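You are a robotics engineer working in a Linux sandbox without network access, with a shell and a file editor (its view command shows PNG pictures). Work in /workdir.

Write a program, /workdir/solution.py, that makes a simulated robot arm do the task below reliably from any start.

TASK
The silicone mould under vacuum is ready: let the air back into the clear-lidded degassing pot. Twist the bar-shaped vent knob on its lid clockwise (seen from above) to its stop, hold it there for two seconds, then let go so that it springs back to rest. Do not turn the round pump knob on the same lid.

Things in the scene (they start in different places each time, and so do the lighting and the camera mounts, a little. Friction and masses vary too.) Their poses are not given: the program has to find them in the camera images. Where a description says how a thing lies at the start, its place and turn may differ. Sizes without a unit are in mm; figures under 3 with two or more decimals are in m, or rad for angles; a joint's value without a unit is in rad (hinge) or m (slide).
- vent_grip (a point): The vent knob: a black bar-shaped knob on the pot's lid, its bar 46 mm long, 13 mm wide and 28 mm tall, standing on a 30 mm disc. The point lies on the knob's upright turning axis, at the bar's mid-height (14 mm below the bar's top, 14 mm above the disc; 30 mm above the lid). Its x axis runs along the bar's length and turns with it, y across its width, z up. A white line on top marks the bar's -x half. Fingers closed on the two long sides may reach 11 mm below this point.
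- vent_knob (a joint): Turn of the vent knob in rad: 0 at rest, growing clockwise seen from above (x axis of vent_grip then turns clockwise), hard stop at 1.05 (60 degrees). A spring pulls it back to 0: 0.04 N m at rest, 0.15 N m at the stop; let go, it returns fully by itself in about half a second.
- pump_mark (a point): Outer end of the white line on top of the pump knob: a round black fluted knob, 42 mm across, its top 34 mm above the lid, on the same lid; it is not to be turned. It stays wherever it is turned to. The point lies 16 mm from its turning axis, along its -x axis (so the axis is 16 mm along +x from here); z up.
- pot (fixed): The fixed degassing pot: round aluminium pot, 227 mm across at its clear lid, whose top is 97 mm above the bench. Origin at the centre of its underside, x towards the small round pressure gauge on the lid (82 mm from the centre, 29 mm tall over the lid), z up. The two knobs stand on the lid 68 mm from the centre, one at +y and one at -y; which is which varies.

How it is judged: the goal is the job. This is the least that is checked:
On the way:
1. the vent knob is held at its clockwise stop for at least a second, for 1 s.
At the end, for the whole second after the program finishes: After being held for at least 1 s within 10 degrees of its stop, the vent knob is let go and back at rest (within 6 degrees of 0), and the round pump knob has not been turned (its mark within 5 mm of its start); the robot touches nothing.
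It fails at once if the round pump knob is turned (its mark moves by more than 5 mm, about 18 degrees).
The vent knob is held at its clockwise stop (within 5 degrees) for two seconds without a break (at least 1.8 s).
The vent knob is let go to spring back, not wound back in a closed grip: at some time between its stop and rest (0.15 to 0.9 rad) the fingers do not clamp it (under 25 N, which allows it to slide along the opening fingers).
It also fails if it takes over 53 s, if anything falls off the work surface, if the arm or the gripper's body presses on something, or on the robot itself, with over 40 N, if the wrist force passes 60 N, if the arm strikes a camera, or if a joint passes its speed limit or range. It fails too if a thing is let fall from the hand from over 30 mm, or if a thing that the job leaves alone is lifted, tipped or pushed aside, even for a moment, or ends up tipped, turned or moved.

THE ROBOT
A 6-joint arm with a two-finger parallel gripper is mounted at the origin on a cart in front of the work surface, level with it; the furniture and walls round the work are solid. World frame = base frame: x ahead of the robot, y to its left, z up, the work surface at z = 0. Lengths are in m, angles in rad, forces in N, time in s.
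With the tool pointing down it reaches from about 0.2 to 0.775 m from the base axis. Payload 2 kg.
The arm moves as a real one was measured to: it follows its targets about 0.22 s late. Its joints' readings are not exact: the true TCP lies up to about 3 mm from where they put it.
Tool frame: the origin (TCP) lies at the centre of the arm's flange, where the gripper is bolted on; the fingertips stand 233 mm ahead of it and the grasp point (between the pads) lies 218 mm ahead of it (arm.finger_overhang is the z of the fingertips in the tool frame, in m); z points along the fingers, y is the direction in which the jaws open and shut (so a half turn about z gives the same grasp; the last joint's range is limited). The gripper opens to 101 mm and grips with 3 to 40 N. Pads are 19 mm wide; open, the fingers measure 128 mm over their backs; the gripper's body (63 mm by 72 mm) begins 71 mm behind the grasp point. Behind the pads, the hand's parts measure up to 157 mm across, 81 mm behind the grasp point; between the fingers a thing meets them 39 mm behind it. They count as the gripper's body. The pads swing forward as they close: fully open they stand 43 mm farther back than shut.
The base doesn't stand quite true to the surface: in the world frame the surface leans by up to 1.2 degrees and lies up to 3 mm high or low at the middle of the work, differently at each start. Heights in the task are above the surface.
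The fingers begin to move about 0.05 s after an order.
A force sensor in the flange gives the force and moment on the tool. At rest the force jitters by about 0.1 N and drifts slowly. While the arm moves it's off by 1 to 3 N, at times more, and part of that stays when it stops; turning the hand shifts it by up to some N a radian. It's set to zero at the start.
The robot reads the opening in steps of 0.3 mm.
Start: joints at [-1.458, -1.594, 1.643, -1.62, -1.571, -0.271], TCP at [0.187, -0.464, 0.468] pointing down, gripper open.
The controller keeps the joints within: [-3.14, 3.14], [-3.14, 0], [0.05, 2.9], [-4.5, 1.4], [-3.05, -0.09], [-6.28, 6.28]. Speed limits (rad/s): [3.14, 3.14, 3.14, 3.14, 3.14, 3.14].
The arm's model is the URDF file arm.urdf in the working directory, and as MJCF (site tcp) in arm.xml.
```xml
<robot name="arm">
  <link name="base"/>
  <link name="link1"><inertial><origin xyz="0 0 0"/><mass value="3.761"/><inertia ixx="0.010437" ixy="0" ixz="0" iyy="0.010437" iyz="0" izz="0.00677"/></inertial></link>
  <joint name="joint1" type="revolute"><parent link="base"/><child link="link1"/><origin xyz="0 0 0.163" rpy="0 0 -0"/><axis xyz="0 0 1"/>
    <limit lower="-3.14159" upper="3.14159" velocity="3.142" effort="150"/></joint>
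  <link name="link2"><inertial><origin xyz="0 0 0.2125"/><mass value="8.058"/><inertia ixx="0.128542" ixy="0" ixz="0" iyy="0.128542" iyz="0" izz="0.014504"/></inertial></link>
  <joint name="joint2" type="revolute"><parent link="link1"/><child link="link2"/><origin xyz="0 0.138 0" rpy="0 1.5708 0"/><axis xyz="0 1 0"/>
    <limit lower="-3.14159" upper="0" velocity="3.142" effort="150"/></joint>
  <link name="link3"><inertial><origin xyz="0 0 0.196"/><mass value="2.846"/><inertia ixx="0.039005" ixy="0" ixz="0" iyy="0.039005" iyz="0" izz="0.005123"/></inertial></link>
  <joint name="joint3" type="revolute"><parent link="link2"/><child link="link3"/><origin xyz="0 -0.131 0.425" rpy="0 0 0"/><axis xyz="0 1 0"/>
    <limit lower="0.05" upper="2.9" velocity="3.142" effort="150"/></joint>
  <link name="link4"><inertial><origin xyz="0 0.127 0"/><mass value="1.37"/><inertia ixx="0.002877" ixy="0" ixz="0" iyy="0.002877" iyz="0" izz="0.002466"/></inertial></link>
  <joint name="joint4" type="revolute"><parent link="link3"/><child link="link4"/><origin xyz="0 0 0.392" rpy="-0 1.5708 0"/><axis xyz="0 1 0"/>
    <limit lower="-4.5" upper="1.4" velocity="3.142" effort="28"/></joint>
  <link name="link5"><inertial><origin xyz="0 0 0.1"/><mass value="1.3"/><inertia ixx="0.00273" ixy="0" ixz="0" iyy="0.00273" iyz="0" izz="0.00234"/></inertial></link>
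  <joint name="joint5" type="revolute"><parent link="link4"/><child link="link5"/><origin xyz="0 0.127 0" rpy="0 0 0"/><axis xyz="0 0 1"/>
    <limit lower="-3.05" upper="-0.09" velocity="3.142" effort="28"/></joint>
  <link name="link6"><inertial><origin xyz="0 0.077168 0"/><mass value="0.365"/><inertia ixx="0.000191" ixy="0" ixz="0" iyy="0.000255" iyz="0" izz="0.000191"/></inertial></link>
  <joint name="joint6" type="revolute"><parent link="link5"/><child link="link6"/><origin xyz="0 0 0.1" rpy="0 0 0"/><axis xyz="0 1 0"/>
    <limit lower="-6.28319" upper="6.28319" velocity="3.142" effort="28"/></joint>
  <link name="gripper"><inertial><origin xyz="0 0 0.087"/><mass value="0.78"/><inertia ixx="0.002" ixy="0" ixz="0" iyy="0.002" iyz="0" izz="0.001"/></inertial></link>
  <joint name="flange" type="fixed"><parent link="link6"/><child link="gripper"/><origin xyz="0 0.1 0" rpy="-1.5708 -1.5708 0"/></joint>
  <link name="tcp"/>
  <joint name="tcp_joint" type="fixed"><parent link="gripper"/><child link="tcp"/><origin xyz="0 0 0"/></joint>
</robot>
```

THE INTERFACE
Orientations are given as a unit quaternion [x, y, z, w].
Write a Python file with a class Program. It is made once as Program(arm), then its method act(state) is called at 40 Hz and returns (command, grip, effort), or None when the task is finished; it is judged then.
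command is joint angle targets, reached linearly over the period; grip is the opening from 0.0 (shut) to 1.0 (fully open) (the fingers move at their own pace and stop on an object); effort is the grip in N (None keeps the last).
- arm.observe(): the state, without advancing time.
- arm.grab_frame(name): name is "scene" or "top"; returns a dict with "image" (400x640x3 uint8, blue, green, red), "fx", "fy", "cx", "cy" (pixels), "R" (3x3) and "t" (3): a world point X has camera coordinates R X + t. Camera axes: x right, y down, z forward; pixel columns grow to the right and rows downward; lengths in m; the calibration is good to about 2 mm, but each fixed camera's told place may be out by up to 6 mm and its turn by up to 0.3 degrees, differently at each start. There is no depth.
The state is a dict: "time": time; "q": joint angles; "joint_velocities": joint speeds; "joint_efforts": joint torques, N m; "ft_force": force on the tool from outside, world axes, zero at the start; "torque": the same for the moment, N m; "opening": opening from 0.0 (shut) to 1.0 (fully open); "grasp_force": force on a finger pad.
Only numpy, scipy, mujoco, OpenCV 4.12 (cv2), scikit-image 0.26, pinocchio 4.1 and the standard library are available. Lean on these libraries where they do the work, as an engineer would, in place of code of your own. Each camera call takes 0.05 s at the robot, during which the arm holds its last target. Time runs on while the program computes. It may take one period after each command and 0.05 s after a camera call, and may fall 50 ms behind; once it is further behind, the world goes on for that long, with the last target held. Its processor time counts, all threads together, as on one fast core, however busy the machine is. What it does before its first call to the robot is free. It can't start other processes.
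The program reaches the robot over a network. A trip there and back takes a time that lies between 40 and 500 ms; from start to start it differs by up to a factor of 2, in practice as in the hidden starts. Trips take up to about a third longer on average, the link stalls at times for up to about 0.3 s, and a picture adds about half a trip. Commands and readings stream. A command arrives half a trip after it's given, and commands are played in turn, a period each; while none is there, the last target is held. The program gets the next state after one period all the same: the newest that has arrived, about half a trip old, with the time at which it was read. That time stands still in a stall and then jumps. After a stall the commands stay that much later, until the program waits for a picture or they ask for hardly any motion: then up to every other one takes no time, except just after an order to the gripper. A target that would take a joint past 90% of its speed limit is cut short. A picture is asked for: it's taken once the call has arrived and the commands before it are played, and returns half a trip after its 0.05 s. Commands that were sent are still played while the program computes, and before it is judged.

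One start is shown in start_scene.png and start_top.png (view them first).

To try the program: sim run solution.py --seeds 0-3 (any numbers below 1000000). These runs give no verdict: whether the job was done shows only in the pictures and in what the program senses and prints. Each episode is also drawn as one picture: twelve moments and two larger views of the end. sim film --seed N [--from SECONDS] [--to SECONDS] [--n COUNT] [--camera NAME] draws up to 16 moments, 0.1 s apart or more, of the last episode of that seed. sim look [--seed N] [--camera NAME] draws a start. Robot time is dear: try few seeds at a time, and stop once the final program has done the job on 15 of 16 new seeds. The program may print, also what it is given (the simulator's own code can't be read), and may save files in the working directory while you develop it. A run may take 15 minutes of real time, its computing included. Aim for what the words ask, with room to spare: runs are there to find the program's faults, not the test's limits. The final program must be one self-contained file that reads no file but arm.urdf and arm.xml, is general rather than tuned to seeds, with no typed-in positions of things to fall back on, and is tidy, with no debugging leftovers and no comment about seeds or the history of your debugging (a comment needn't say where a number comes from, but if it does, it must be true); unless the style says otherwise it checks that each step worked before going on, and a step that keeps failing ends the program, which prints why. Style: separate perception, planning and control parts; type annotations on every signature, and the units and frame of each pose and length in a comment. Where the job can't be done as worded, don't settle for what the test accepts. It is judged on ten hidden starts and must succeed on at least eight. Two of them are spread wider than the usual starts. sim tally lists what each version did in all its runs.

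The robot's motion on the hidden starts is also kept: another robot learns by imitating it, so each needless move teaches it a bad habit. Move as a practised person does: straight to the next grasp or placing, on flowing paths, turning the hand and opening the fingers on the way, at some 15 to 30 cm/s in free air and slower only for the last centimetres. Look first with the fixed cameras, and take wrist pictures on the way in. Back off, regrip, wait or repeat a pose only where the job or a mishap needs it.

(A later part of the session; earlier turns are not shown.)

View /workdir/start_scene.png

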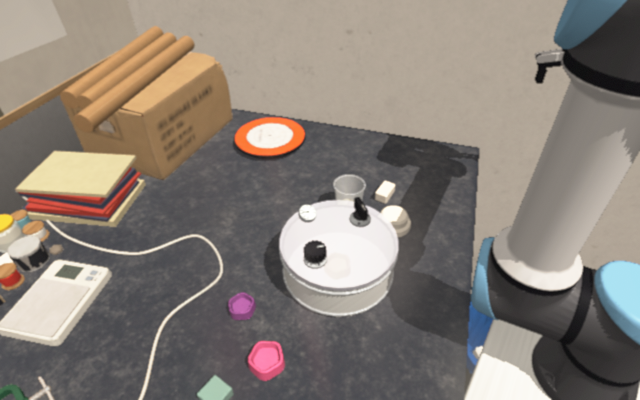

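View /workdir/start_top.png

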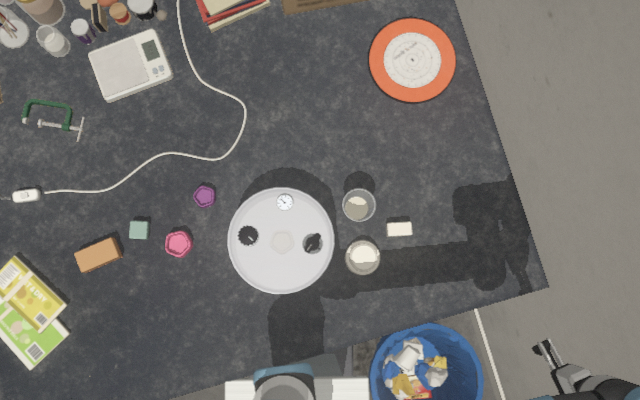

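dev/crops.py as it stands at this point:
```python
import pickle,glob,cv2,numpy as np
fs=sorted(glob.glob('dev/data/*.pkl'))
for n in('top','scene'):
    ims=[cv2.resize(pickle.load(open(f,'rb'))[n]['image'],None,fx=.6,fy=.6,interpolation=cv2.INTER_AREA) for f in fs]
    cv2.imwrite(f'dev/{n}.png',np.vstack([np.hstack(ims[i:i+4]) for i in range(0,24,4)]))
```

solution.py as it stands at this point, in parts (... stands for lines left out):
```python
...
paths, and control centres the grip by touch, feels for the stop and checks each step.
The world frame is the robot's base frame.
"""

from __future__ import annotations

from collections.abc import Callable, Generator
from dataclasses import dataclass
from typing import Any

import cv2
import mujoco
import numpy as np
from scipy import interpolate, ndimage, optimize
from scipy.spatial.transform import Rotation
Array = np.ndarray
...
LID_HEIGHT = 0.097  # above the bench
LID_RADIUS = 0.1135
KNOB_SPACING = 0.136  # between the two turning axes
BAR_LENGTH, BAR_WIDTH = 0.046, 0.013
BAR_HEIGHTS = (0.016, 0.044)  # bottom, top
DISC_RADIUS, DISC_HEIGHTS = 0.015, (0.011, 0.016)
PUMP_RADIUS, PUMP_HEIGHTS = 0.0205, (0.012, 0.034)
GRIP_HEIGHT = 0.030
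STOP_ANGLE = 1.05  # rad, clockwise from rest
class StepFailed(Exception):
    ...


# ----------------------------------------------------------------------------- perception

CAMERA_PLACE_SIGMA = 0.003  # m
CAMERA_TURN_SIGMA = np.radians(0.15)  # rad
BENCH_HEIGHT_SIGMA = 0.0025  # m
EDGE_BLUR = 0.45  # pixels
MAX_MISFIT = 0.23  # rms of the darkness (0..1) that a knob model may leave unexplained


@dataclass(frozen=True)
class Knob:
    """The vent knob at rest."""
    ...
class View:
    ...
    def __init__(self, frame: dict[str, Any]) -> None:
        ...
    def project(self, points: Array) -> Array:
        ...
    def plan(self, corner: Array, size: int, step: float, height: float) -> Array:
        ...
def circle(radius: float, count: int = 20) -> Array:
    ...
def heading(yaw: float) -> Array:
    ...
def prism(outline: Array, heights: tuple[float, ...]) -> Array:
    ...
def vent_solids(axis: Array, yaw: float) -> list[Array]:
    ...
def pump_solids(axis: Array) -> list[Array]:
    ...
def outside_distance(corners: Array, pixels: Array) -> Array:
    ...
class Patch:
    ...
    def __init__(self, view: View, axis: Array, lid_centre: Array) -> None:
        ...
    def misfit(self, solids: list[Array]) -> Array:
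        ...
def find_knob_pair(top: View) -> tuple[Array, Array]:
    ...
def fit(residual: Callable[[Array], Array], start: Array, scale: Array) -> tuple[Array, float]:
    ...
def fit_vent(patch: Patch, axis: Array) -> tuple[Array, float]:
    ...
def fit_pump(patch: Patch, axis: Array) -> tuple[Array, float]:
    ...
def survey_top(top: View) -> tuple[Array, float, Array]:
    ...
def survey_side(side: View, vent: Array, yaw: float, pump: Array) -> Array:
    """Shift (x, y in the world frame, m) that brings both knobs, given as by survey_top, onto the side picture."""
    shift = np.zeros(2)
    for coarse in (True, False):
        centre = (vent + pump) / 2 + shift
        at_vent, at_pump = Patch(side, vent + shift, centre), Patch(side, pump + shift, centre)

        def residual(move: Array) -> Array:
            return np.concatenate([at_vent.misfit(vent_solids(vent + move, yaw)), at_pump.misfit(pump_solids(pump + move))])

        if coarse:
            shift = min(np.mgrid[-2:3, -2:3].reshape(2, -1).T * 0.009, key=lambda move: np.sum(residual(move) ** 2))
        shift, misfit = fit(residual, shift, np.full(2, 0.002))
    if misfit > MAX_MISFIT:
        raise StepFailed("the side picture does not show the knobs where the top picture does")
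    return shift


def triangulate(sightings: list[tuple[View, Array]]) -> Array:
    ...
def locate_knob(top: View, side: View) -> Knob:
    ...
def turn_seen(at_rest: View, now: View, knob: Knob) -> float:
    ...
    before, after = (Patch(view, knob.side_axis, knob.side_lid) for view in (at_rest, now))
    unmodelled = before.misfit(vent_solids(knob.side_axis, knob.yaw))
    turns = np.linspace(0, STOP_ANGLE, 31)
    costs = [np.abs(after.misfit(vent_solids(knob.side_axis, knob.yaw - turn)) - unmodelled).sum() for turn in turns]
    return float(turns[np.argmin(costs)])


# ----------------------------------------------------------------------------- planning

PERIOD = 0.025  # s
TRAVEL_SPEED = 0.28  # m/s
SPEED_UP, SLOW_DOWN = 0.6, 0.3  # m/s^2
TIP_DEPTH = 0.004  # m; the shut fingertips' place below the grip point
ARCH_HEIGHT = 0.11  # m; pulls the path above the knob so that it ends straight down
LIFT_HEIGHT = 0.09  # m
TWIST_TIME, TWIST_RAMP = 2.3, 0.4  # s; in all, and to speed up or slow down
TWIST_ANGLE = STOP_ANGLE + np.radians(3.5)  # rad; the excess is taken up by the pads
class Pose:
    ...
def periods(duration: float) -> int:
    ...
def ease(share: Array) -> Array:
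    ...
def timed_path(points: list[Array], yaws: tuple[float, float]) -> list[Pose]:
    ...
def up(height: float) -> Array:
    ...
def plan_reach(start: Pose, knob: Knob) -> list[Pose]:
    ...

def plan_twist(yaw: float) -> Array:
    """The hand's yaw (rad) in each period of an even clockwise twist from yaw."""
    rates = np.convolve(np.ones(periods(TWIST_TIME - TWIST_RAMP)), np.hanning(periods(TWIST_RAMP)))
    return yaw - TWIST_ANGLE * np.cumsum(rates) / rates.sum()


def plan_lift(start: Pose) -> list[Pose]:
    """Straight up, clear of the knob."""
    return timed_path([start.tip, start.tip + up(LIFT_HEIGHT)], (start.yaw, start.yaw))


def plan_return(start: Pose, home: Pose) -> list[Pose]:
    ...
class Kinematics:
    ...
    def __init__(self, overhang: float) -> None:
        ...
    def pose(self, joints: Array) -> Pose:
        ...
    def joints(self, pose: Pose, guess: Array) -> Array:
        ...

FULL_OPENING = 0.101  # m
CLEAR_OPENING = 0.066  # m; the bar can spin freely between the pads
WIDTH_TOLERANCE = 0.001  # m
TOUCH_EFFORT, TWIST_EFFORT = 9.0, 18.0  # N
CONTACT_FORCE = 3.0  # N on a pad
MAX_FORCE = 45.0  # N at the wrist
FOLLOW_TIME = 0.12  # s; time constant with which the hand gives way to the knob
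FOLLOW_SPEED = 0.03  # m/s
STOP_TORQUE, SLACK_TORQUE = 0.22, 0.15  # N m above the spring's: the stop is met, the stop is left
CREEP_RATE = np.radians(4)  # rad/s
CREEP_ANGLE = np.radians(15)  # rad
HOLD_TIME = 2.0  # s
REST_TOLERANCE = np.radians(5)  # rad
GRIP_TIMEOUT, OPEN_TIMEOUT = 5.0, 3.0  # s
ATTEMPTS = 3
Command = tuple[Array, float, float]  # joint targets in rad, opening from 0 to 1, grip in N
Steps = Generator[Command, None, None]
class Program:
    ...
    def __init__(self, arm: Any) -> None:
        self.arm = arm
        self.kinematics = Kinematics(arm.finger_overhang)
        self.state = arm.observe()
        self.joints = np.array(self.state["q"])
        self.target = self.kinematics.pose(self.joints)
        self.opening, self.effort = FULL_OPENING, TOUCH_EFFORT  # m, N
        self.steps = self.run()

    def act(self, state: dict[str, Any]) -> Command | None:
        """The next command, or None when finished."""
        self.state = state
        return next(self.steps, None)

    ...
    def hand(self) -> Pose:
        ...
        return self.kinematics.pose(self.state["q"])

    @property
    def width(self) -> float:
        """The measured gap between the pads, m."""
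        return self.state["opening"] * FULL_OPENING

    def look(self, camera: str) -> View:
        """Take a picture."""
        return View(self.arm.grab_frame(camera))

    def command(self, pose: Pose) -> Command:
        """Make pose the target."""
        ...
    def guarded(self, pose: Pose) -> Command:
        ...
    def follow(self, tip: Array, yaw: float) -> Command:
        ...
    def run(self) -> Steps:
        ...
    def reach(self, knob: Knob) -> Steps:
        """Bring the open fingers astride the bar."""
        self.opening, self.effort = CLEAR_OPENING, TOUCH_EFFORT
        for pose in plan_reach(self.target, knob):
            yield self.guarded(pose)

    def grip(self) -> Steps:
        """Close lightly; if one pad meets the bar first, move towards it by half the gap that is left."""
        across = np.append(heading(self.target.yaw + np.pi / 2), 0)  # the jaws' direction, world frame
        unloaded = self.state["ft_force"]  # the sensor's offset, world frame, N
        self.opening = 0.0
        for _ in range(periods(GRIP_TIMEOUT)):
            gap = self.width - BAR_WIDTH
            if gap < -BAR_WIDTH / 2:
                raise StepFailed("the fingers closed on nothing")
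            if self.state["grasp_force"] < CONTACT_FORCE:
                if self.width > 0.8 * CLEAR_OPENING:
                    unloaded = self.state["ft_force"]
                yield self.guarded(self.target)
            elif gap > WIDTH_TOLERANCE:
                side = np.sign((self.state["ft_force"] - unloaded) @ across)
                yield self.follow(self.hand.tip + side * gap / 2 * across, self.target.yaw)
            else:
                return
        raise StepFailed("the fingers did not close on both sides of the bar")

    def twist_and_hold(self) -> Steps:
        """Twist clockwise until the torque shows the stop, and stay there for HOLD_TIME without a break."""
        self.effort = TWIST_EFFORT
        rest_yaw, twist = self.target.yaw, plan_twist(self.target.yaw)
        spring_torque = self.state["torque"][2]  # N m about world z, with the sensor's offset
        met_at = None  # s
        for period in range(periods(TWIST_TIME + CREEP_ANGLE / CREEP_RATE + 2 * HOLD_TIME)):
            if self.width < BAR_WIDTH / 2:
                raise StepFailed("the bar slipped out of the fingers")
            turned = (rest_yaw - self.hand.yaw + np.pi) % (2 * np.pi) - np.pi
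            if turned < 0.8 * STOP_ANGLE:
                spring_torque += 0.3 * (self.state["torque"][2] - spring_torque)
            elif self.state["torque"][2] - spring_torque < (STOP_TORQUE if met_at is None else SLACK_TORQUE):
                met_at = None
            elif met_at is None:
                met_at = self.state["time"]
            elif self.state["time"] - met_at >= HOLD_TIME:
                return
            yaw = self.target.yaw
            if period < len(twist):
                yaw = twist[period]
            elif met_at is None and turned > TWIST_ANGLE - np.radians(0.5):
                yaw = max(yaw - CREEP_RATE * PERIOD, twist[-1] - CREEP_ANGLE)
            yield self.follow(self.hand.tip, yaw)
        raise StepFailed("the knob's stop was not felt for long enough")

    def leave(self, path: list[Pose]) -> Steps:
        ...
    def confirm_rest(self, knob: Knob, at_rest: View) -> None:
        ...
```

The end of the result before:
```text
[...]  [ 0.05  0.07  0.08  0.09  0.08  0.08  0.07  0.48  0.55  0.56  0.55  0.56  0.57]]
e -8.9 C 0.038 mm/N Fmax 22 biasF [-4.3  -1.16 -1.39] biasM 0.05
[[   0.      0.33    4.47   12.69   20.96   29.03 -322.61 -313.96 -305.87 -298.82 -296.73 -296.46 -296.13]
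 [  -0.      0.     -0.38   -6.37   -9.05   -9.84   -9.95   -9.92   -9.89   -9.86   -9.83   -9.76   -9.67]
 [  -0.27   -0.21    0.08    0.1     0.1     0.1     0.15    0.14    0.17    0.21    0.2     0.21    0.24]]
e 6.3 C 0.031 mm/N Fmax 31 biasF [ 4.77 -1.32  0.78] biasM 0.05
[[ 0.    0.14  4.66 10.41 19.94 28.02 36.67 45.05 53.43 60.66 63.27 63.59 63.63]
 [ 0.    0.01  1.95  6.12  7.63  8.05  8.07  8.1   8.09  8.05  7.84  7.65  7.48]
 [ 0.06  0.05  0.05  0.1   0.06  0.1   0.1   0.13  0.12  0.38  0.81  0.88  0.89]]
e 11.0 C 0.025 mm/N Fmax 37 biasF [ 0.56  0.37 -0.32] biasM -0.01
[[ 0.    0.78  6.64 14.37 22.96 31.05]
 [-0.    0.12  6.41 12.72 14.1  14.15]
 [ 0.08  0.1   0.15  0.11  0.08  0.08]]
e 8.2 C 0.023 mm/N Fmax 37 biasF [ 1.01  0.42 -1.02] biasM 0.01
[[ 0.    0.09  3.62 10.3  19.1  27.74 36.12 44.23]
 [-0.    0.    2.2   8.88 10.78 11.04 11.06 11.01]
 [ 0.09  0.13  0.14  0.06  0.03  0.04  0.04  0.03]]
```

```bash
cd /workdir; python3 - <<'E'
s=open('solution.py').read()
def rep(a,b):
    global s
    assert s.count(a)==1,a
    s=s.replace(a,b)
rep('''# ----------------------------------------------------------------------------- planning''','''class FeltAxis:
    """The knob's turning axis by touch: it lies on the line midway between the pads, whichever way they face."""

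    def __init__(self, guess: Array) -> None:
        """guess: x, y in the world frame, m."""
        self.place = guess  # x, y in the world frame, m
        self.information = np.eye(2) / SIGHT_SIGMA**2

    def update(self, tip: Array, yaw: float) -> None:
        """Take in pads closed on the bar round tip (world frame, m), lying along yaw (rad)."""
        across = heading(yaw + np.pi / 2) / TOUCH_SIGMA
        self.information += np.outer(across, across)
        self.place = self.place + np.linalg.solve(self.information, across) * (across @ (tip[:2] - self.place))


# ----------------------------------------------------------------------------- planning''')
rep('''EDGE_BLUR =''','''SIGHT_SIGMA, TOUCH_SIGMA = 0.005, 0.001  # m; the knob's place from the cameras, and from one touch reading
EDGE_BLUR =''')
rep('''def plan_lift(''','''def swung(tip: Array, axis: Array, angle: float) -> Array:
    """tip turned anticlockwise by angle (rad) about the upright through axis (x, y); world frame, m."""
    centre = np.append(axis, 0)
    return centre + Rotation.from_euler("z", angle).apply(tip - centre)


def plan_lift(''')
rep('''FOLLOW_TIME =''','''HAND_COMPLIANCE = 4e-5  # m/N; the fingertips' give that the joint readings do not show
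FOLLOW_TIME =''')
rep('''  # m, N
        self.steps''','''  # m, N
        self.force_offset = np.zeros(3)  # the sensor's reading before the fingers touch, world frame, N
        self.axis: FeltAxis | None = None
        self.steps''')
rep('''    def look(self''','''    @property
    def load(self) -> Array:
        """The knob's force on the fingers, world frame, N."""
        return self.state["ft_force"] - self.force_offset

    def look(self''')
rep('''        unloaded = self.state["ft_force"]  # the sensor's offset, world frame, N
''','')
rep('''                    unloaded = self''','''                    self.force_offset = self''')
rep('''(self.state["ft_force"] - unloaded) @''','''self.load @''')
rep('''        for pose in plan_reach(self.target, knob):''','''        if self.axis is not None:
            knob = replace(knob, grip=np.append(self.axis.place, knob.grip[2]))
        for pose in plan_reach(self.target, knob):''')
rep('''astride the bar."""
        self.opening''','''astride the bar; where an earlier attempt felt the axis, go by that."""
        self.opening''')
rep("import dataclass","import dataclass, replace")
a=s.index('        spring_torque = self.state');b=s.index('        raise StepFailed("the knob\'s stop')
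s=s[:a]+'''        self.axis = FeltAxis(self.hand.tip[:2])
        spring_torque = self.state["torque"][2]  # N m about the knob's axis, with the sensor's offset
        met_at = None  # s
        for period in range(periods(TWIST_TIME + CREEP_ANGLE / CREEP_RATE + 2 * HOLD_TIME)):
            if self.width < BAR_WIDTH / 2:
                raise StepFailed("the bar slipped out of the fingers")
            hand = self.hand
            tip = hand.tip + HAND_COMPLIANCE * self.load
            self.axis.update(tip, hand.yaw)
            torque = self.state["torque"][2] - np.cross(np.append(self.axis.place, 0) - tip, self.load)[2]
            turned = (rest_yaw - hand.yaw + np.pi) % (2 * np.pi) - np.pi

            if turned < 0.8 * STOP_ANGLE:
                spring_torque += 0.3 * (torque - spring_torque)
            elif torque - spring_torque < (STOP_TORQUE if met_at is None else SLACK_TORQUE):
                met_at = None
            elif met_at is None:
                met_at = self.state["time"]
            elif self.state["time"] - met_at >= HOLD_TIME:
                return

            yaw = self.target.yaw
            if period < len(twist):
                yaw = twist[period]
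            elif met_at is None and turned > TWIST_ANGLE - np.radians(0.5):
                yaw = max(yaw - CREEP_RATE * PERIOD, twist[-1] - CREEP_ANGLE)
            yield self.follow(swung(tip, self.axis.place, yaw - hand.yaw), yaw)
'''+s[b:]
rep("FOLLOW_TIME = 0.12","FOLLOW_TIME = 0.1")
open('solution.py','w').write(s)
E
cat solution.py dev/inject.py dev/tail.py > dev/stress.py; sim run dev/stress.py --seeds 4-7 | grep -v drawn; python3 dev/plot.py 4
```

View /workdir/dev/p.png

```text
seed 4: ran (12.41 s)
  peaks (forces smoothed over 0.04 s; joint_speed as a share of its limit): {'wrist_N': 21.22, 'joint_speed': 0.2}
  printed:
    inject 1
    Done: the vent knob was held at its stop and is back at rest.
    grip [ 0.578 -0.055  0.131] err0 [6.9 4.6 2.5] err1 [22.7  7.3  3. ] turn 63.7 Mz 0.76 hold 2.27 close 1.40 seen 0
seed 5: ran (13.67 s)
  peaks (forces smoothed over 0.04 s; joint_speed as a share of its limit): {'wrist_N': 20.63, 'joint_speed': 0.22}
  printed:
    inject 1
    Done: the vent knob was held at its stop and is back at rest.
    grip [0.561 0.141 0.131] err0 [3.6 2.8 1.6] err1 [14.5  5.5  2.1] turn 63.7 Mz 0.84 hold 2.35 close 1.40 seen 0
seed 6: ran (13.27 s)
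  peaks (forces smoothed over 0.04 s; joint_speed as a share of its limit): {'wrist_N': 19.32, 'joint_speed': 0.22}
  printed:
    inject 1
    Done: the vent knob was held at its stop and is back at rest.
    grip [0.511 0.042 0.131] err0 [3.  5.1 1.8] err1 [9.5 9.7 2.2] turn 63.7 Mz 1.03 hold 2.36 close 1.62 seen 0
seed 7: ran (13.85 s, 0.05 s of it while the program computed)
  peaks (forces smoothed over 0.04 s; joint_speed as a share of its limit): {'wrist_N': 22.43, 'joint_speed': 0.54}
  printed:
    inject -1
    Done: the vent knob was held at its stop and is back at rest.
    grip [0.443 0.049 0.122] err0 [ 6.5 -8.8  2.5] err1 [6.2 1.  3. ] turn 66.5 Mz 0.70 hold 2.24 close 1.47 seen 0
4 run
```

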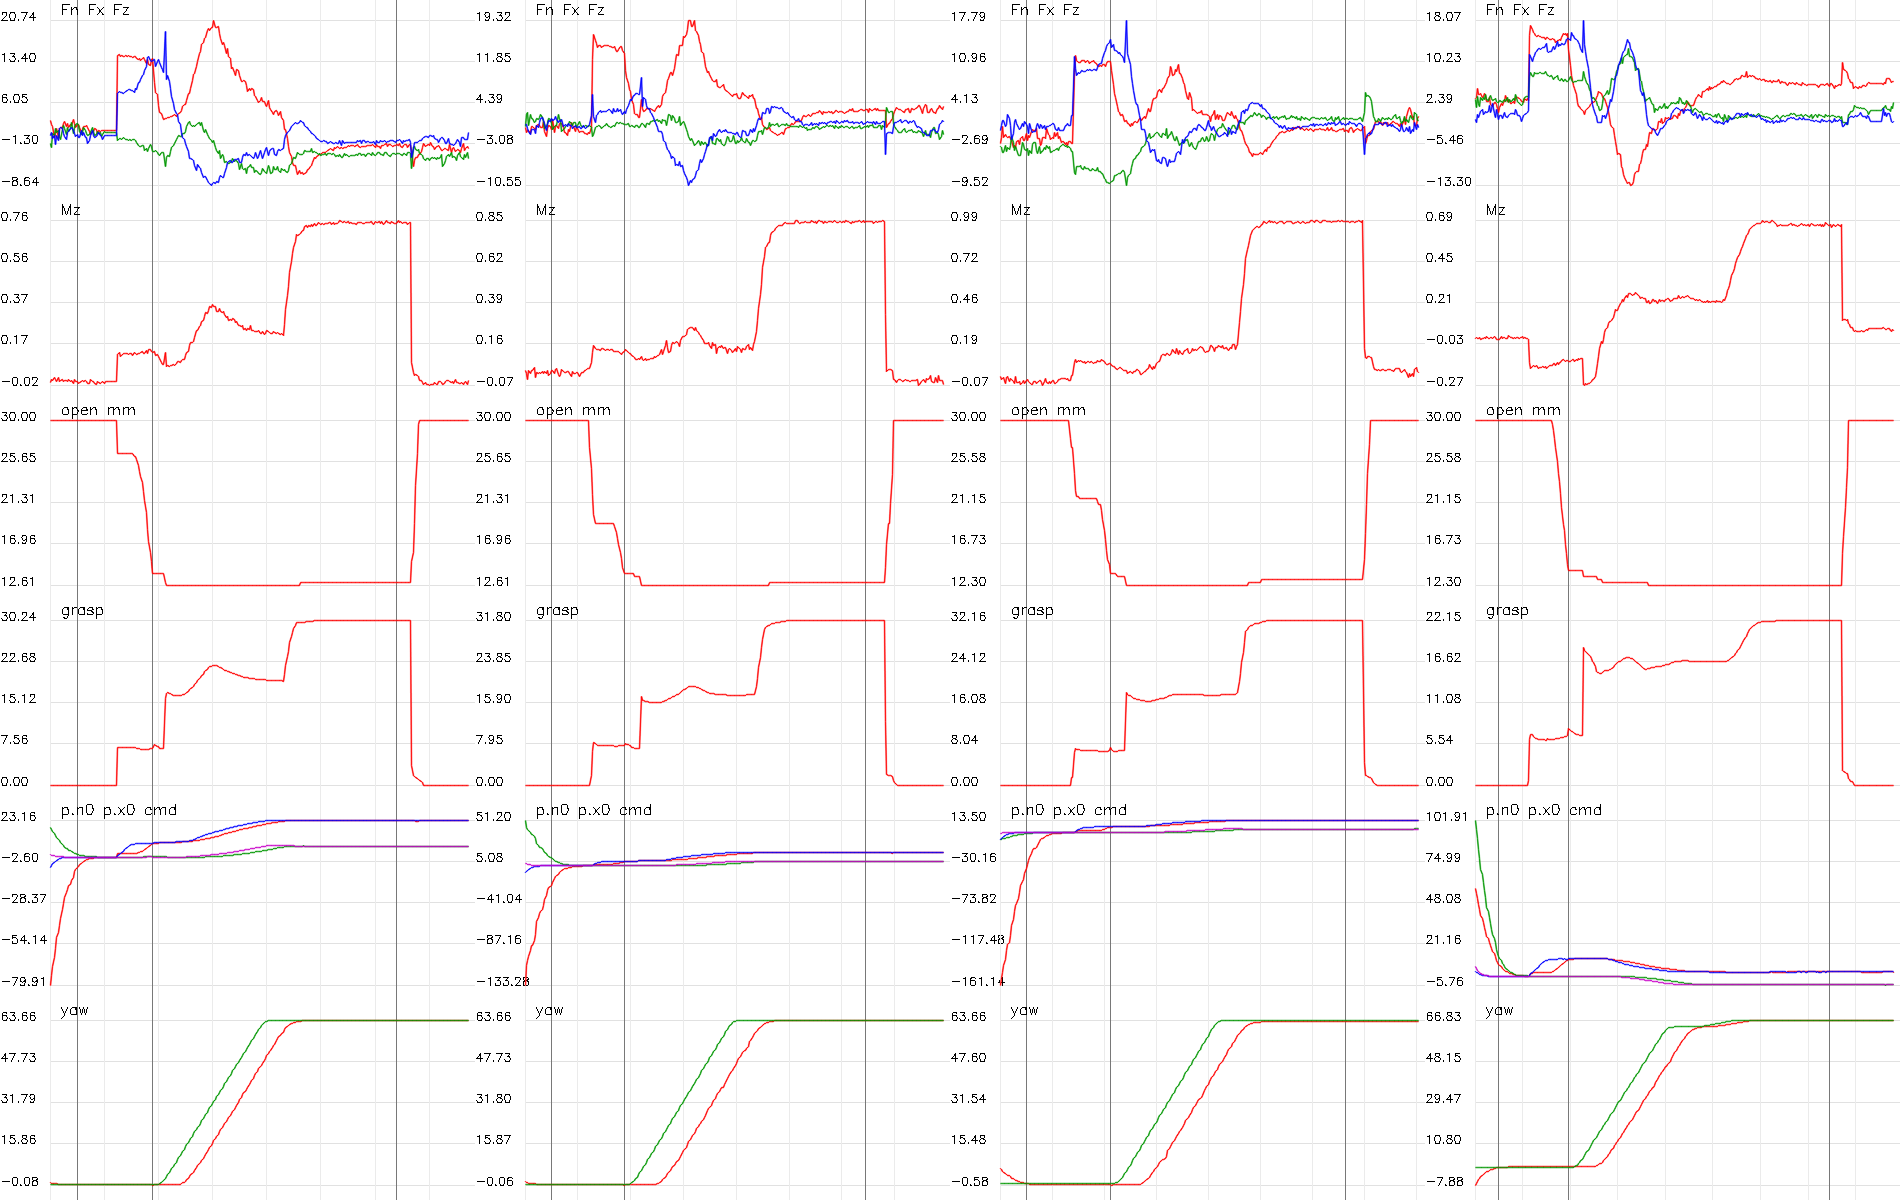

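```bash
cd /workdir; sed -i 's/np.mgrid\[-2:3, -2:3\]/np.mgrid[-3:4, -3:4]/' solution.py; cat > dev/tp2.py <<'E'
import pickle,glob,cv2,numpy as np,time,sys
sys.path.insert(0,'.');import solution as S
rng=np.random.default_rng(0);E=[];bad=0
for i,fn in enumerate(sorted(glob.glob('dev/data/*.pkl'))):
    d=pickle.load(open(fn,'rb'));k0=S.locate_knob(S.View(d['top']),S.View(d['scene']))
    for r in range(6):
        V=[];dl=rng.uniform(-.011,.011,2)
        for n in('top','scene'):
            f=dict(d[n]);g=np.linspace(*rng.uniform(.4,1.4,2),640)[None,:,None]
            f['image']=np.clip(f['image']*g+rng.uniform(0,30)+rng.normal(0,4,f['image'].shape),0,255).astype('u1')
            if n=='scene': f['t']=f['t']-f['R']@np.r_[dl,0]
            V.append(S.View(f))
        try:k=S.locate_knob(*V)
        except S.StepFailed as e: print(i,e);continue
        E.append((np.linalg.norm(k.side_axis-dl-k0.side_axis)*1e3,np.degrees(abs((k.yaw-k0.yaw+np.pi/2)%np.pi-np.pi/2))))
print(len(E),np.max(E,0),np.mean(E,0))
# rest check against a drawn knob that has not come back
out=[]
for fn in sorted(glob.glob('dev/data/*.pkl')):
    d=pickle.load(open(fn,'rb'));v=S.View(d['scene']);k=S.locate_knob(S.View(d['top']),v);w=S.View(d['scene'])
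    p=S.Patch(v,k.side_axis,k.side_lid);c,r=p.pixels.T.astype(int);lo,hi=np.percentile(v.grey[r,c],[4,70])
    w.grey[r,c]=hi-(hi-lo)*(p.misfit(S.vent_solids(k.side_axis,k.yaw-.5))+p.darkness);out.append(round(np.degrees(S.turn_seen(v,w,k))))
print(out)
E
python3 dev/tp2.py; sed -n '/^# -* control/,$p' solution.py; awk 'length>130' solution.py
```

```text
144 [5.22552504 0.40479576] [0.50326087 0.0892064 ]
[24, 28, 28, 28, 28, 28, 24, 28, 28, 28, 28, 28, 30, 24, 30, 28, 28, 14, 28, 28, 30, 28, 26, 28]
# ----------------------------------------------------------------------------- control

FULL_OPENING = 0.101  # m
CLEAR_OPENING = 0.066  # m; the bar can spin freely between the pads
WIDTH_TOLERANCE = 0.001  # m
TOUCH_EFFORT, TWIST_EFFORT = 9.0, 18.0  # N
CONTACT_FORCE = 3.0  # N on a pad
MAX_FORCE = 45.0  # N at the wrist
HAND_COMPLIANCE = 4e-5  # m/N; the fingertips' give that the joint readings do not show
FOLLOW_TIME = 0.1  # s; time constant with which the hand gives way to the knob
FOLLOW_SPEED = 0.03  # m/s
STOP_TORQUE, SLACK_TORQUE = 0.22, 0.15  # N m above the spring's: the stop is met, the stop is left
CREEP_RATE = np.radians(4)  # rad/s
CREEP_ANGLE = np.radians(15)  # rad
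HOLD_TIME = 2.0  # s
REST_TOLERANCE = np.radians(5)  # rad
GRIP_TIMEOUT, OPEN_TIMEOUT = 5.0, 3.0  # s
ATTEMPTS = 3

Command = tuple[Array, float, float]  # joint targets in rad, opening from 0 to 1, grip in N
Steps = Generator[Command, None, None]


class Program:
    """Runs the job as a generator that yields one command per period."""

    def __init__(self, arm: Any) -> None:
        self.arm = arm
        self.kinematics = Kinematics(arm.finger_overhang)
        self.state = arm.observe()
        self.joints = np.array(self.state["q"])
        self.target = self.kinematics.pose(self.joints)
        self.opening, self.effort = FULL_OPENING, TOUCH_EFFORT  # m, N
        self.force_offset = np.zeros(3)  # the sensor's reading before the fingers touch, world frame, N
        self.axis: FeltAxis | None = None
        self.steps = self.run()

    def act(self, state: dict[str, Any]) -> Command | None:
        """The next command, or None when finished."""
        self.state = state
        return next(self.steps, None)

    @property
    def hand(self) -> Pose:
        """The hand's measured pose."""
        return self.kinematics.pose(self.state["q"])

    @property
    def width(self) -> float:
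        """The measured gap between the pads, m."""
        return self.state["opening"] * FULL_OPENING

    @property
    def load(self) -> Array:
        """The knob's force on the fingers, world frame, N."""
        return self.state["ft_force"] - self.force_offset

    def look(self, camera: str) -> View:
        """Take a picture."""
        return View(self.arm.grab_frame(camera))

    def command(self, pose: Pose) -> Command:
        """Make pose the target."""
        self.joints = self.kinematics.joints(pose, self.joints)
        self.target = pose
        return self.joints, self.opening / FULL_OPENING, self.effort

    def guarded(self, pose: Pose) -> Command:
        """Make pose the target, unless the hand is pressing hard on something."""
        if np.linalg.norm(self.state["ft_force"]) > MAX_FORCE:
            raise StepFailed("the force on the wrist is too high")
        return self.command(pose)

    def follow(self, tip: Array, yaw: float) -> Command:
        """Ease the target towards tip (world frame, m), at yaw (rad).

        The gripped knob deflects the arm, so aiming at the measured fingertips unloads it. The knob
        sets that place, not the command, which keeps this steady however late the readings are.
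        """
        velocity = (tip - self.target.tip) / FOLLOW_TIME
        velocity *= FOLLOW_SPEED / max(np.linalg.norm(velocity), FOLLOW_SPEED)
        return self.guarded(Pose(self.target.tip + velocity * PERIOD, yaw))

    def run(self) -> Steps:
        """The whole job, started afresh from home if a step fails."""
        home = self.target
        for attempt in range(1, ATTEMPTS + 1):
            try:
                top, side = self.look("top"), self.look("scene")
                knob = locate_knob(top, side)
                yield from self.reach(knob)
                yield from self.grip()
                yield from self.twist_and_hold()
                break
            except StepFailed as reason:
                print(f"Attempt {attempt} of {ATTEMPTS} failed: {reason}.")
            try:
                if self.target is not home:
                    yield from self.leave(plan_return(self.target, home))
                    self.target = home
            except StepFailed as reason:
                print(f"Giving up: {reason}.")
                return
        else:
            print("Giving up: the pot has not been vented.")
            return
        try:
            yield from self.leave(plan_lift(self.target))
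            self.confirm_rest(knob, side)
            print("Done: the vent knob was held at its stop and is back at rest.")
        except StepFailed as reason:
            print(f"The vent knob was held at its stop, but {reason}.")

    def reach(self, knob: Knob) -> Steps:
        """Bring the open fingers astride the bar; where an earlier attempt felt the axis, go by that."""
        self.opening, self.effort = CLEAR_OPENING, TOUCH_EFFORT
        if self.axis is not None:
            knob = replace(knob, grip=np.append(self.axis.place, knob.grip[2]))
        for pose in plan_reach(self.target, knob):
            yield self.guarded(pose)

    def grip(self) -> Steps:
        """Close lightly; if one pad meets the bar first, move towards it by half the gap that is left."""
        across = np.append(heading(self.target.yaw + np.pi / 2), 0)  # the jaws' direction, world frame
        self.opening = 0.0
        for _ in range(periods(GRIP_TIMEOUT)):
            gap = self.width - BAR_WIDTH
            if gap < -BAR_WIDTH / 2:
                raise StepFailed("the fingers closed on nothing")
            if self.state["grasp_force"] < CONTACT_FORCE:
                if self.width > 0.8 * CLEAR_OPENING:
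                    self.force_offset = self.state["ft_force"]
                yield self.guarded(self.target)
            elif gap > WIDTH_TOLERANCE:
                side = np.sign(self.load @ across)
                yield self.follow(self.hand.tip + side * gap / 2 * across, self.target.yaw)
            else:
                return
        raise StepFailed("the fingers did not close on both sides of the bar")

    def twist_and_hold(self) -> Steps:
        """Twist clockwise until the torque shows the stop, and stay there for HOLD_TIME without a break."""
        self.effort = TWIST_EFFORT
        rest_yaw, twist = self.target.yaw, plan_twist(self.target.yaw)
        self.axis = FeltAxis(self.hand.tip[:2])
        spring_torque = self.state["torque"][2]  # N m about the knob's axis, with the sensor's offset
        met_at = None  # s
        for period in range(periods(TWIST_TIME + CREEP_ANGLE / CREEP_RATE + 2 * HOLD_TIME)):
            if self.width < BAR_WIDTH / 2:
                raise StepFailed("the bar slipped out of the fingers")
            hand = self.hand
            tip = hand.tip + HAND_COMPLIANCE * self.load
            self.axis.update(tip, hand.yaw)
            torque = self.state["torque"][2] - np.cross(np.append(self.axis.place, 0) - tip, self.load)[2]
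            turned = (rest_yaw - hand.yaw + np.pi) % (2 * np.pi) - np.pi

            if turned < 0.8 * STOP_ANGLE:
                spring_torque += 0.3 * (torque - spring_torque)
            elif torque - spring_torque < (STOP_TORQUE if met_at is None else SLACK_TORQUE):
                met_at = None
            elif met_at is None:
                met_at = self.state["time"]
            elif self.state["time"] - met_at >= HOLD_TIME:
                return

            yaw = self.target.yaw
            if period < len(twist):
                yaw = twist[period]
            elif met_at is None and turned > TWIST_ANGLE - np.radians(0.5):
                yaw = max(yaw - CREEP_RATE * PERIOD, twist[-1] - CREEP_ANGLE)
            yield self.follow(swung(tip, self.axis.place, yaw - hand.yaw), yaw)
        raise StepFailed("the knob's stop was not felt for long enough")

    def leave(self, path: list[Pose]) -> Steps:
        """Open the fingers where they are and, once they are off the bar, move away along path."""
        self.opening = CLEAR_OPENING
        for _ in range(periods(OPEN_TIMEOUT)):
            yield self.command(self.target)
            if self.width > 2 * BAR_WIDTH:
                break
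        else:
            raise StepFailed("the fingers did not open")
        for pose in path:
            yield self.command(pose)

    def confirm_rest(self, knob: Knob, at_rest: View) -> None:
        """Check in the side camera that the knob has sprung back to where it stood in at_rest."""
        if all(turn_seen(at_rest, self.look("scene"), knob) > REST_TOLERANCE for _ in range(ATTEMPTS)):
            raise StepFailed("the side picture does not show it back at rest")
```

```bash
cd /workdir; sim run solution.py --seeds 1000-1007 | grep -v printed
```

```text
seed 1000: ran (11.52 s, 0.06 s of it while the program computed)
  peaks (forces smoothed over 0.04 s; joint_speed as a share of its limit): {'wrist_N': 6.91, 'joint_speed': 0.18}
    Done: the vent knob was held at its stop and is back at rest.
seed 1001: ran (11.52 s)
  peaks (forces smoothed over 0.04 s; joint_speed as a share of its limit): {'wrist_N': 11.43, 'joint_speed': 0.19}
    Done: the vent knob was held at its stop and is back at rest.
seed 1002: ran (12.78 s, 0.07 s of it while the program computed)
  peaks (forces smoothed over 0.04 s; joint_speed as a share of its limit): {'wrist_N': 7.7, 'joint_speed': 0.24}
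    Done: the vent knob was held at its stop and is back at rest.
seed 1003: ran (11.87 s)
  peaks (forces smoothed over 0.04 s; joint_speed as a share of its limit): {'wrist_N': 15.41, 'joint_speed': 0.25}
    Done: the vent knob was held at its stop and is back at rest.
seed 1004: ran (12.25 s, 0.06 s of it while the program computed)
  peaks (forces smoothed over 0.04 s; joint_speed as a share of its limit): {'wrist_N': 15.21, 'joint_speed': 0.2}
    Done: the vent knob was held at its stop and is back at rest.
seed 1005: ran (12.72 s, 0.09 s of it while the program computed)
  peaks (forces smoothed over 0.04 s; joint_speed as a share of its limit): {'wrist_N': 19.5, 'joint_speed': 0.28}
    Done: the vent knob was held at its stop and is back at rest.
seed 1006: ran (12.38 s)
  peaks (forces smoothed over 0.04 s; joint_speed as a share of its limit): {'wrist_N': 16.23, 'joint_speed': 0.19}
    Done: the vent knob was held at its stop and is back at rest.
seed 1007: ran (12.37 s)
  peaks (forces smoothed over 0.04 s; joint_speed as a share of its limit): {'wrist_N': 11.6, 'joint_speed': 0.22}
    Done: the vent knob was held at its stop and is back at rest.
seed 1000 drawn, picture: /workdir/pics/film_46_1000.png
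seed 1001 drawn, picture: /workdir/pics/film_46_1001.png
seed 1002 drawn, picture: /workdir/pics/film_46_1002.png
seed 1003 drawn, picture: /workdir/pics/film_46_1003.png
seed 1004 drawn, picture: /workdir/pics/film_46_1004.png
seed 1005 drawn, picture: /workdir/pics/film_46_1005.png
seed 1006 drawn, picture: /workdir/pics/film_46_1006.png
seed 1007 drawn, picture: /workdir/pics/film_46_1007.png
8 run
```

```bash
cd /workdir; sim run solution.py --seeds 1008-1015 | grep -v -e printed -e drawn; sim film --seed 1005 --from 3.5 --to 11.5 --n 16 --camera scene; sim tally; python3 - <<'E'
import cv2,glob,numpy as np
fs=sorted(glob.glob('pics/film_*_10[01][0-9].png'),key=lambda f:f[-8:])
print(fs)
T=[cv2.imread(f)[675:,600:][80:400,130:560] for f in fs if cv2.imread(f).shape[:2]==(1125,1200)][:16]
cv2.imwrite('dev/c.png',np.vstack([np.hstack(T[i:i+4]) for i in range(0,16,4)]))
E
```

View /workdir/dev/c.png

```text
seed 1008: ran (11.97 s)
  peaks (forces smoothed over 0.04 s; joint_speed as a share of its limit): {'wrist_N': 6.21, 'joint_speed': 0.22}
    Done: the vent knob was held at its stop and is back at rest.
seed 1009: ran (11.47 s, 0.05 s of it while the program computed)
  peaks (forces smoothed over 0.04 s; joint_speed as a share of its limit): {'wrist_N': 7.55, 'joint_speed': 0.22}
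    Done: the vent knob was held at its stop and is back at rest.
seed 1010: ran (12.46 s)
  peaks (forces smoothed over 0.04 s; joint_speed as a share of its limit): {'wrist_N': 15.92, 'joint_speed': 0.42}
    Done: the vent knob was held at its stop and is back at rest.
seed 1011: ran (12.58 s, 0.12 s of it while the program computed)
  peaks (forces smoothed over 0.04 s; joint_speed as a share of its limit): {'wrist_N': 12.53, 'joint_speed': 0.21}
    Done: the vent knob was held at its stop and is back at rest.
seed 1012: ran (12.76 s, 0.15 s of it while the program computed)
  peaks (forces smoothed over 0.04 s; joint_speed as a share of its limit): {'wrist_N': 20.03, 'joint_speed': 0.21}
    Done: the vent knob was held at its stop and is back at rest.
seed 1013: ran (12.46 s, 0.05 s of it while the program computed)
  peaks (forces smoothed over 0.04 s; joint_speed as a share of its limit): {'wrist_N': 15.56, 'joint_speed': 0.59}
    Done: the vent knob was held at its stop and is back at rest.
seed 1014: ran (13.4 s, 0.05 s of it while the program computed)
  peaks (forces smoothed over 0.04 s; joint_speed as a share of its limit): {'wrist_N': 15.35, 'joint_speed': 0.47}
    Done: the vent knob was held at its stop and is back at rest.
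seed 1015: ran (11.97 s, 0.05 s of it while the program computed)
  peaks (forces smoothed over 0.04 s; joint_speed as a share of its limit): {'wrist_N': 17.56, 'joint_speed': 0.19}
    Done: the vent knob was held at its stop and is back at rest.
8 run
picture: /workdir/pics/part_0_1005.png
version 1, dev/capture.py: 4 runs, on seeds 0-3; peak wrist force 0 N, highest fall 0 mm, largest shift of a thing to be left alone 0 mm
version 2, dev/capture.py: 20 runs, on seeds 4-23; peak wrist force 0 N, highest fall 0 mm, largest shift of a thing to be left alone 0 mm
version 3, dev/exp.py: 2 runs, on seeds 0-1; peak wrist force 32 N, highest fall 0 mm, largest shift of a thing to be left alone 0 mm
version 4, dev/logged.py: 4 runs, on seeds 0-3; peak wrist force 18 N, highest fall 0 mm, largest shift of a thing to be left alone 0 mm
version 5, dev/stress.py: 4 runs, on seeds 4-7; peak wrist force 50 N, highest fall 0 mm, largest shift of a thing to be left alone 0 mm
version 6, dev/stress.py: 4 runs, on seeds 4-7; peak wrist force 22 N, highest fall 0 mm, largest shift of a thing to be left alone 0 mm
version 7, solution.py as it stands: 16 runs, on seeds 1000-1015; peak wrist force 20 N, highest fall 0 mm, largest shift of a thing to be left alone 0 mm
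['pics/film_46_1000.png', 'pics/film_46_1001.png', 'pics/film_46_1002.png', 'pics/film_46_1003.png', 'pics/film_46_1004.png', 'pics/film_46_1005.png', 'pics/film_46_1006.png', 'pics/film_46_1007.png', 'pics/film_54_1008.png', 'pics/film_54_1009.png', 'pics/film_54_1010.png', 'pics/film_54_1011.png', 'pics/film_54_1012.png', 'pics/film_54_1013.png', 'pics/film_54_1014.png', 'pics/film_54_1015.png']
```

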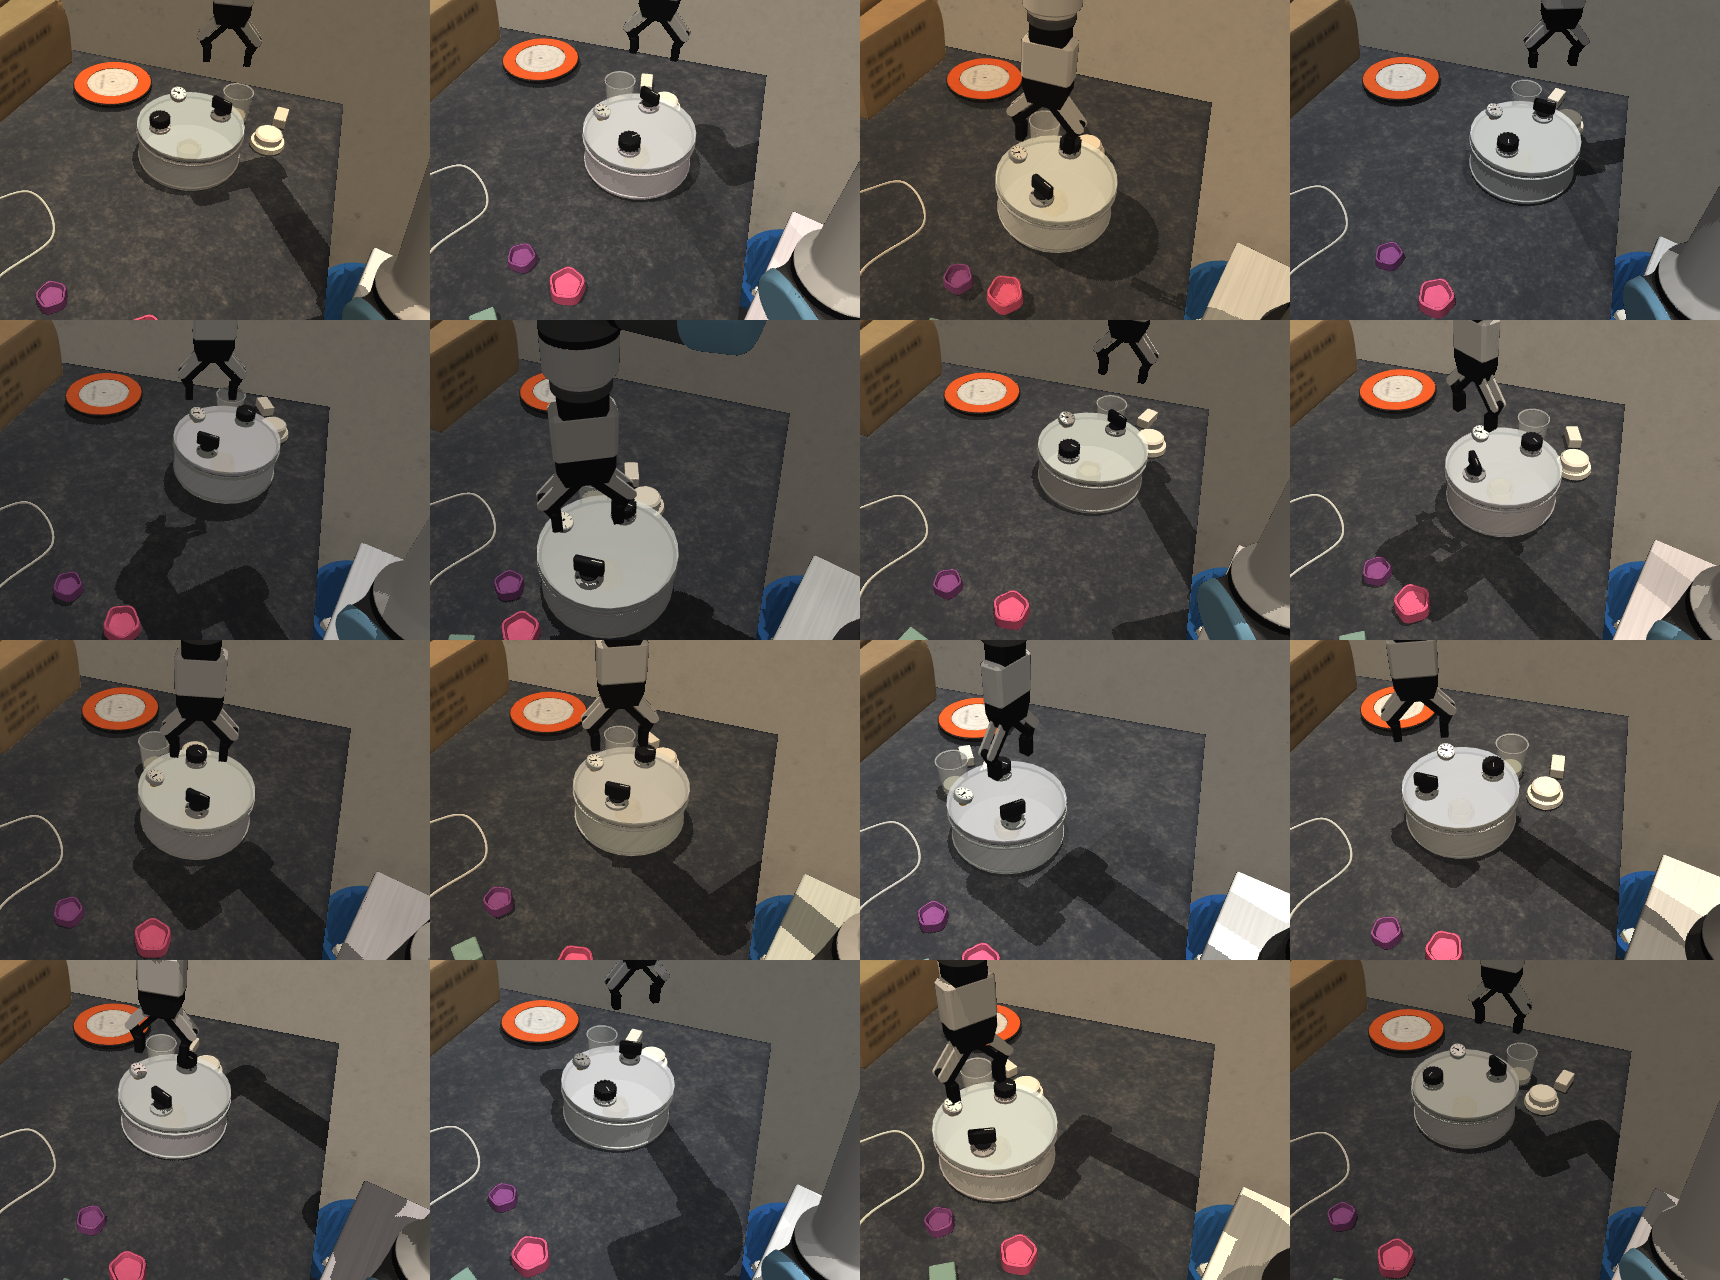

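View /workdir/pics/part_0_1005.png

```bash
cd /workdir; rm -rf __pycache__; grep -n -i -E 'DBG|seed|pickle|open\(' solution.py; sed -n 1,55p solution.py
```

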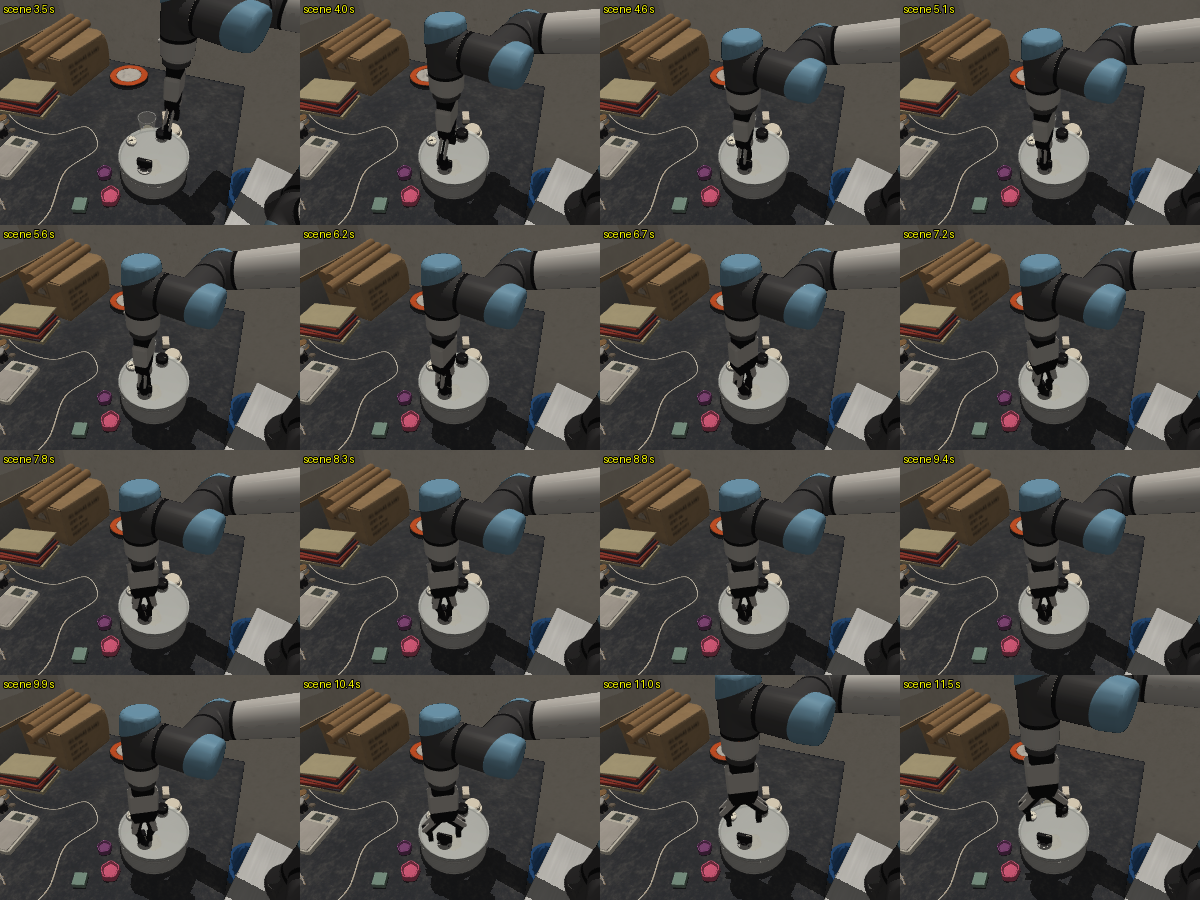

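```text
"""Vent the degassing pot: twist the bar knob clockwise to its stop, hold it two seconds, let go.

Perception fits the knobs' silhouettes in the two fixed cameras, planning lays out the hand's
paths, and control centres the grip by touch, feels for the stop and checks each step.
The world frame is the robot's base frame.
"""

from __future__ import annotations

from collections.abc import Callable, Generator
from dataclasses import dataclass, replace
from typing import Any

import cv2
import mujoco
import numpy as np
from scipy import interpolate, ndimage, optimize
from scipy.spatial.transform import Rotation

Array = np.ndarray

# Pot and knobs. Lengths in m; heights are above the lid unless said otherwise.
LID_HEIGHT = 0.097  # above the bench
LID_RADIUS = 0.1135
KNOB_SPACING = 0.136  # between the two turning axes
BAR_LENGTH, BAR_WIDTH = 0.046, 0.013
BAR_HEIGHTS = (0.016, 0.044)  # bottom, top
DISC_RADIUS, DISC_HEIGHTS = 0.015, (0.011, 0.016)
PUMP_RADIUS, PUMP_HEIGHTS = 0.0205, (0.012, 0.034)
GRIP_HEIGHT = 0.030
STOP_ANGLE = 1.05  # rad, clockwise from rest


class StepFailed(Exception):
    """A step of the job did not work; the message says why."""


# ----------------------------------------------------------------------------- perception

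CAMERA_PLACE_SIGMA = 0.003  # m
CAMERA_TURN_SIGMA = np.radians(0.15)  # rad
BENCH_HEIGHT_SIGMA = 0.0025  # m
SIGHT_SIGMA, TOUCH_SIGMA = 0.005, 0.001  # m; the knob's place from the cameras, and from one touch reading
EDGE_BLUR = 0.45  # pixels
MAX_MISFIT = 0.23  # rms of the darkness (0..1) that a knob model may leave unexplained


@dataclass(frozen=True)
class Knob:
    """The vent knob at rest."""

    grip: Array  # point on the turning axis at the bar's mid-height, world frame, m
    yaw: float  # direction of the bar about world z, rad, modulo pi
    side_axis: Array  # the turning axis as the side camera has it: x, y in the world frame, m
    side_lid: Array  # the lid's centre as the side camera has it: x, y in the world frame, m
```

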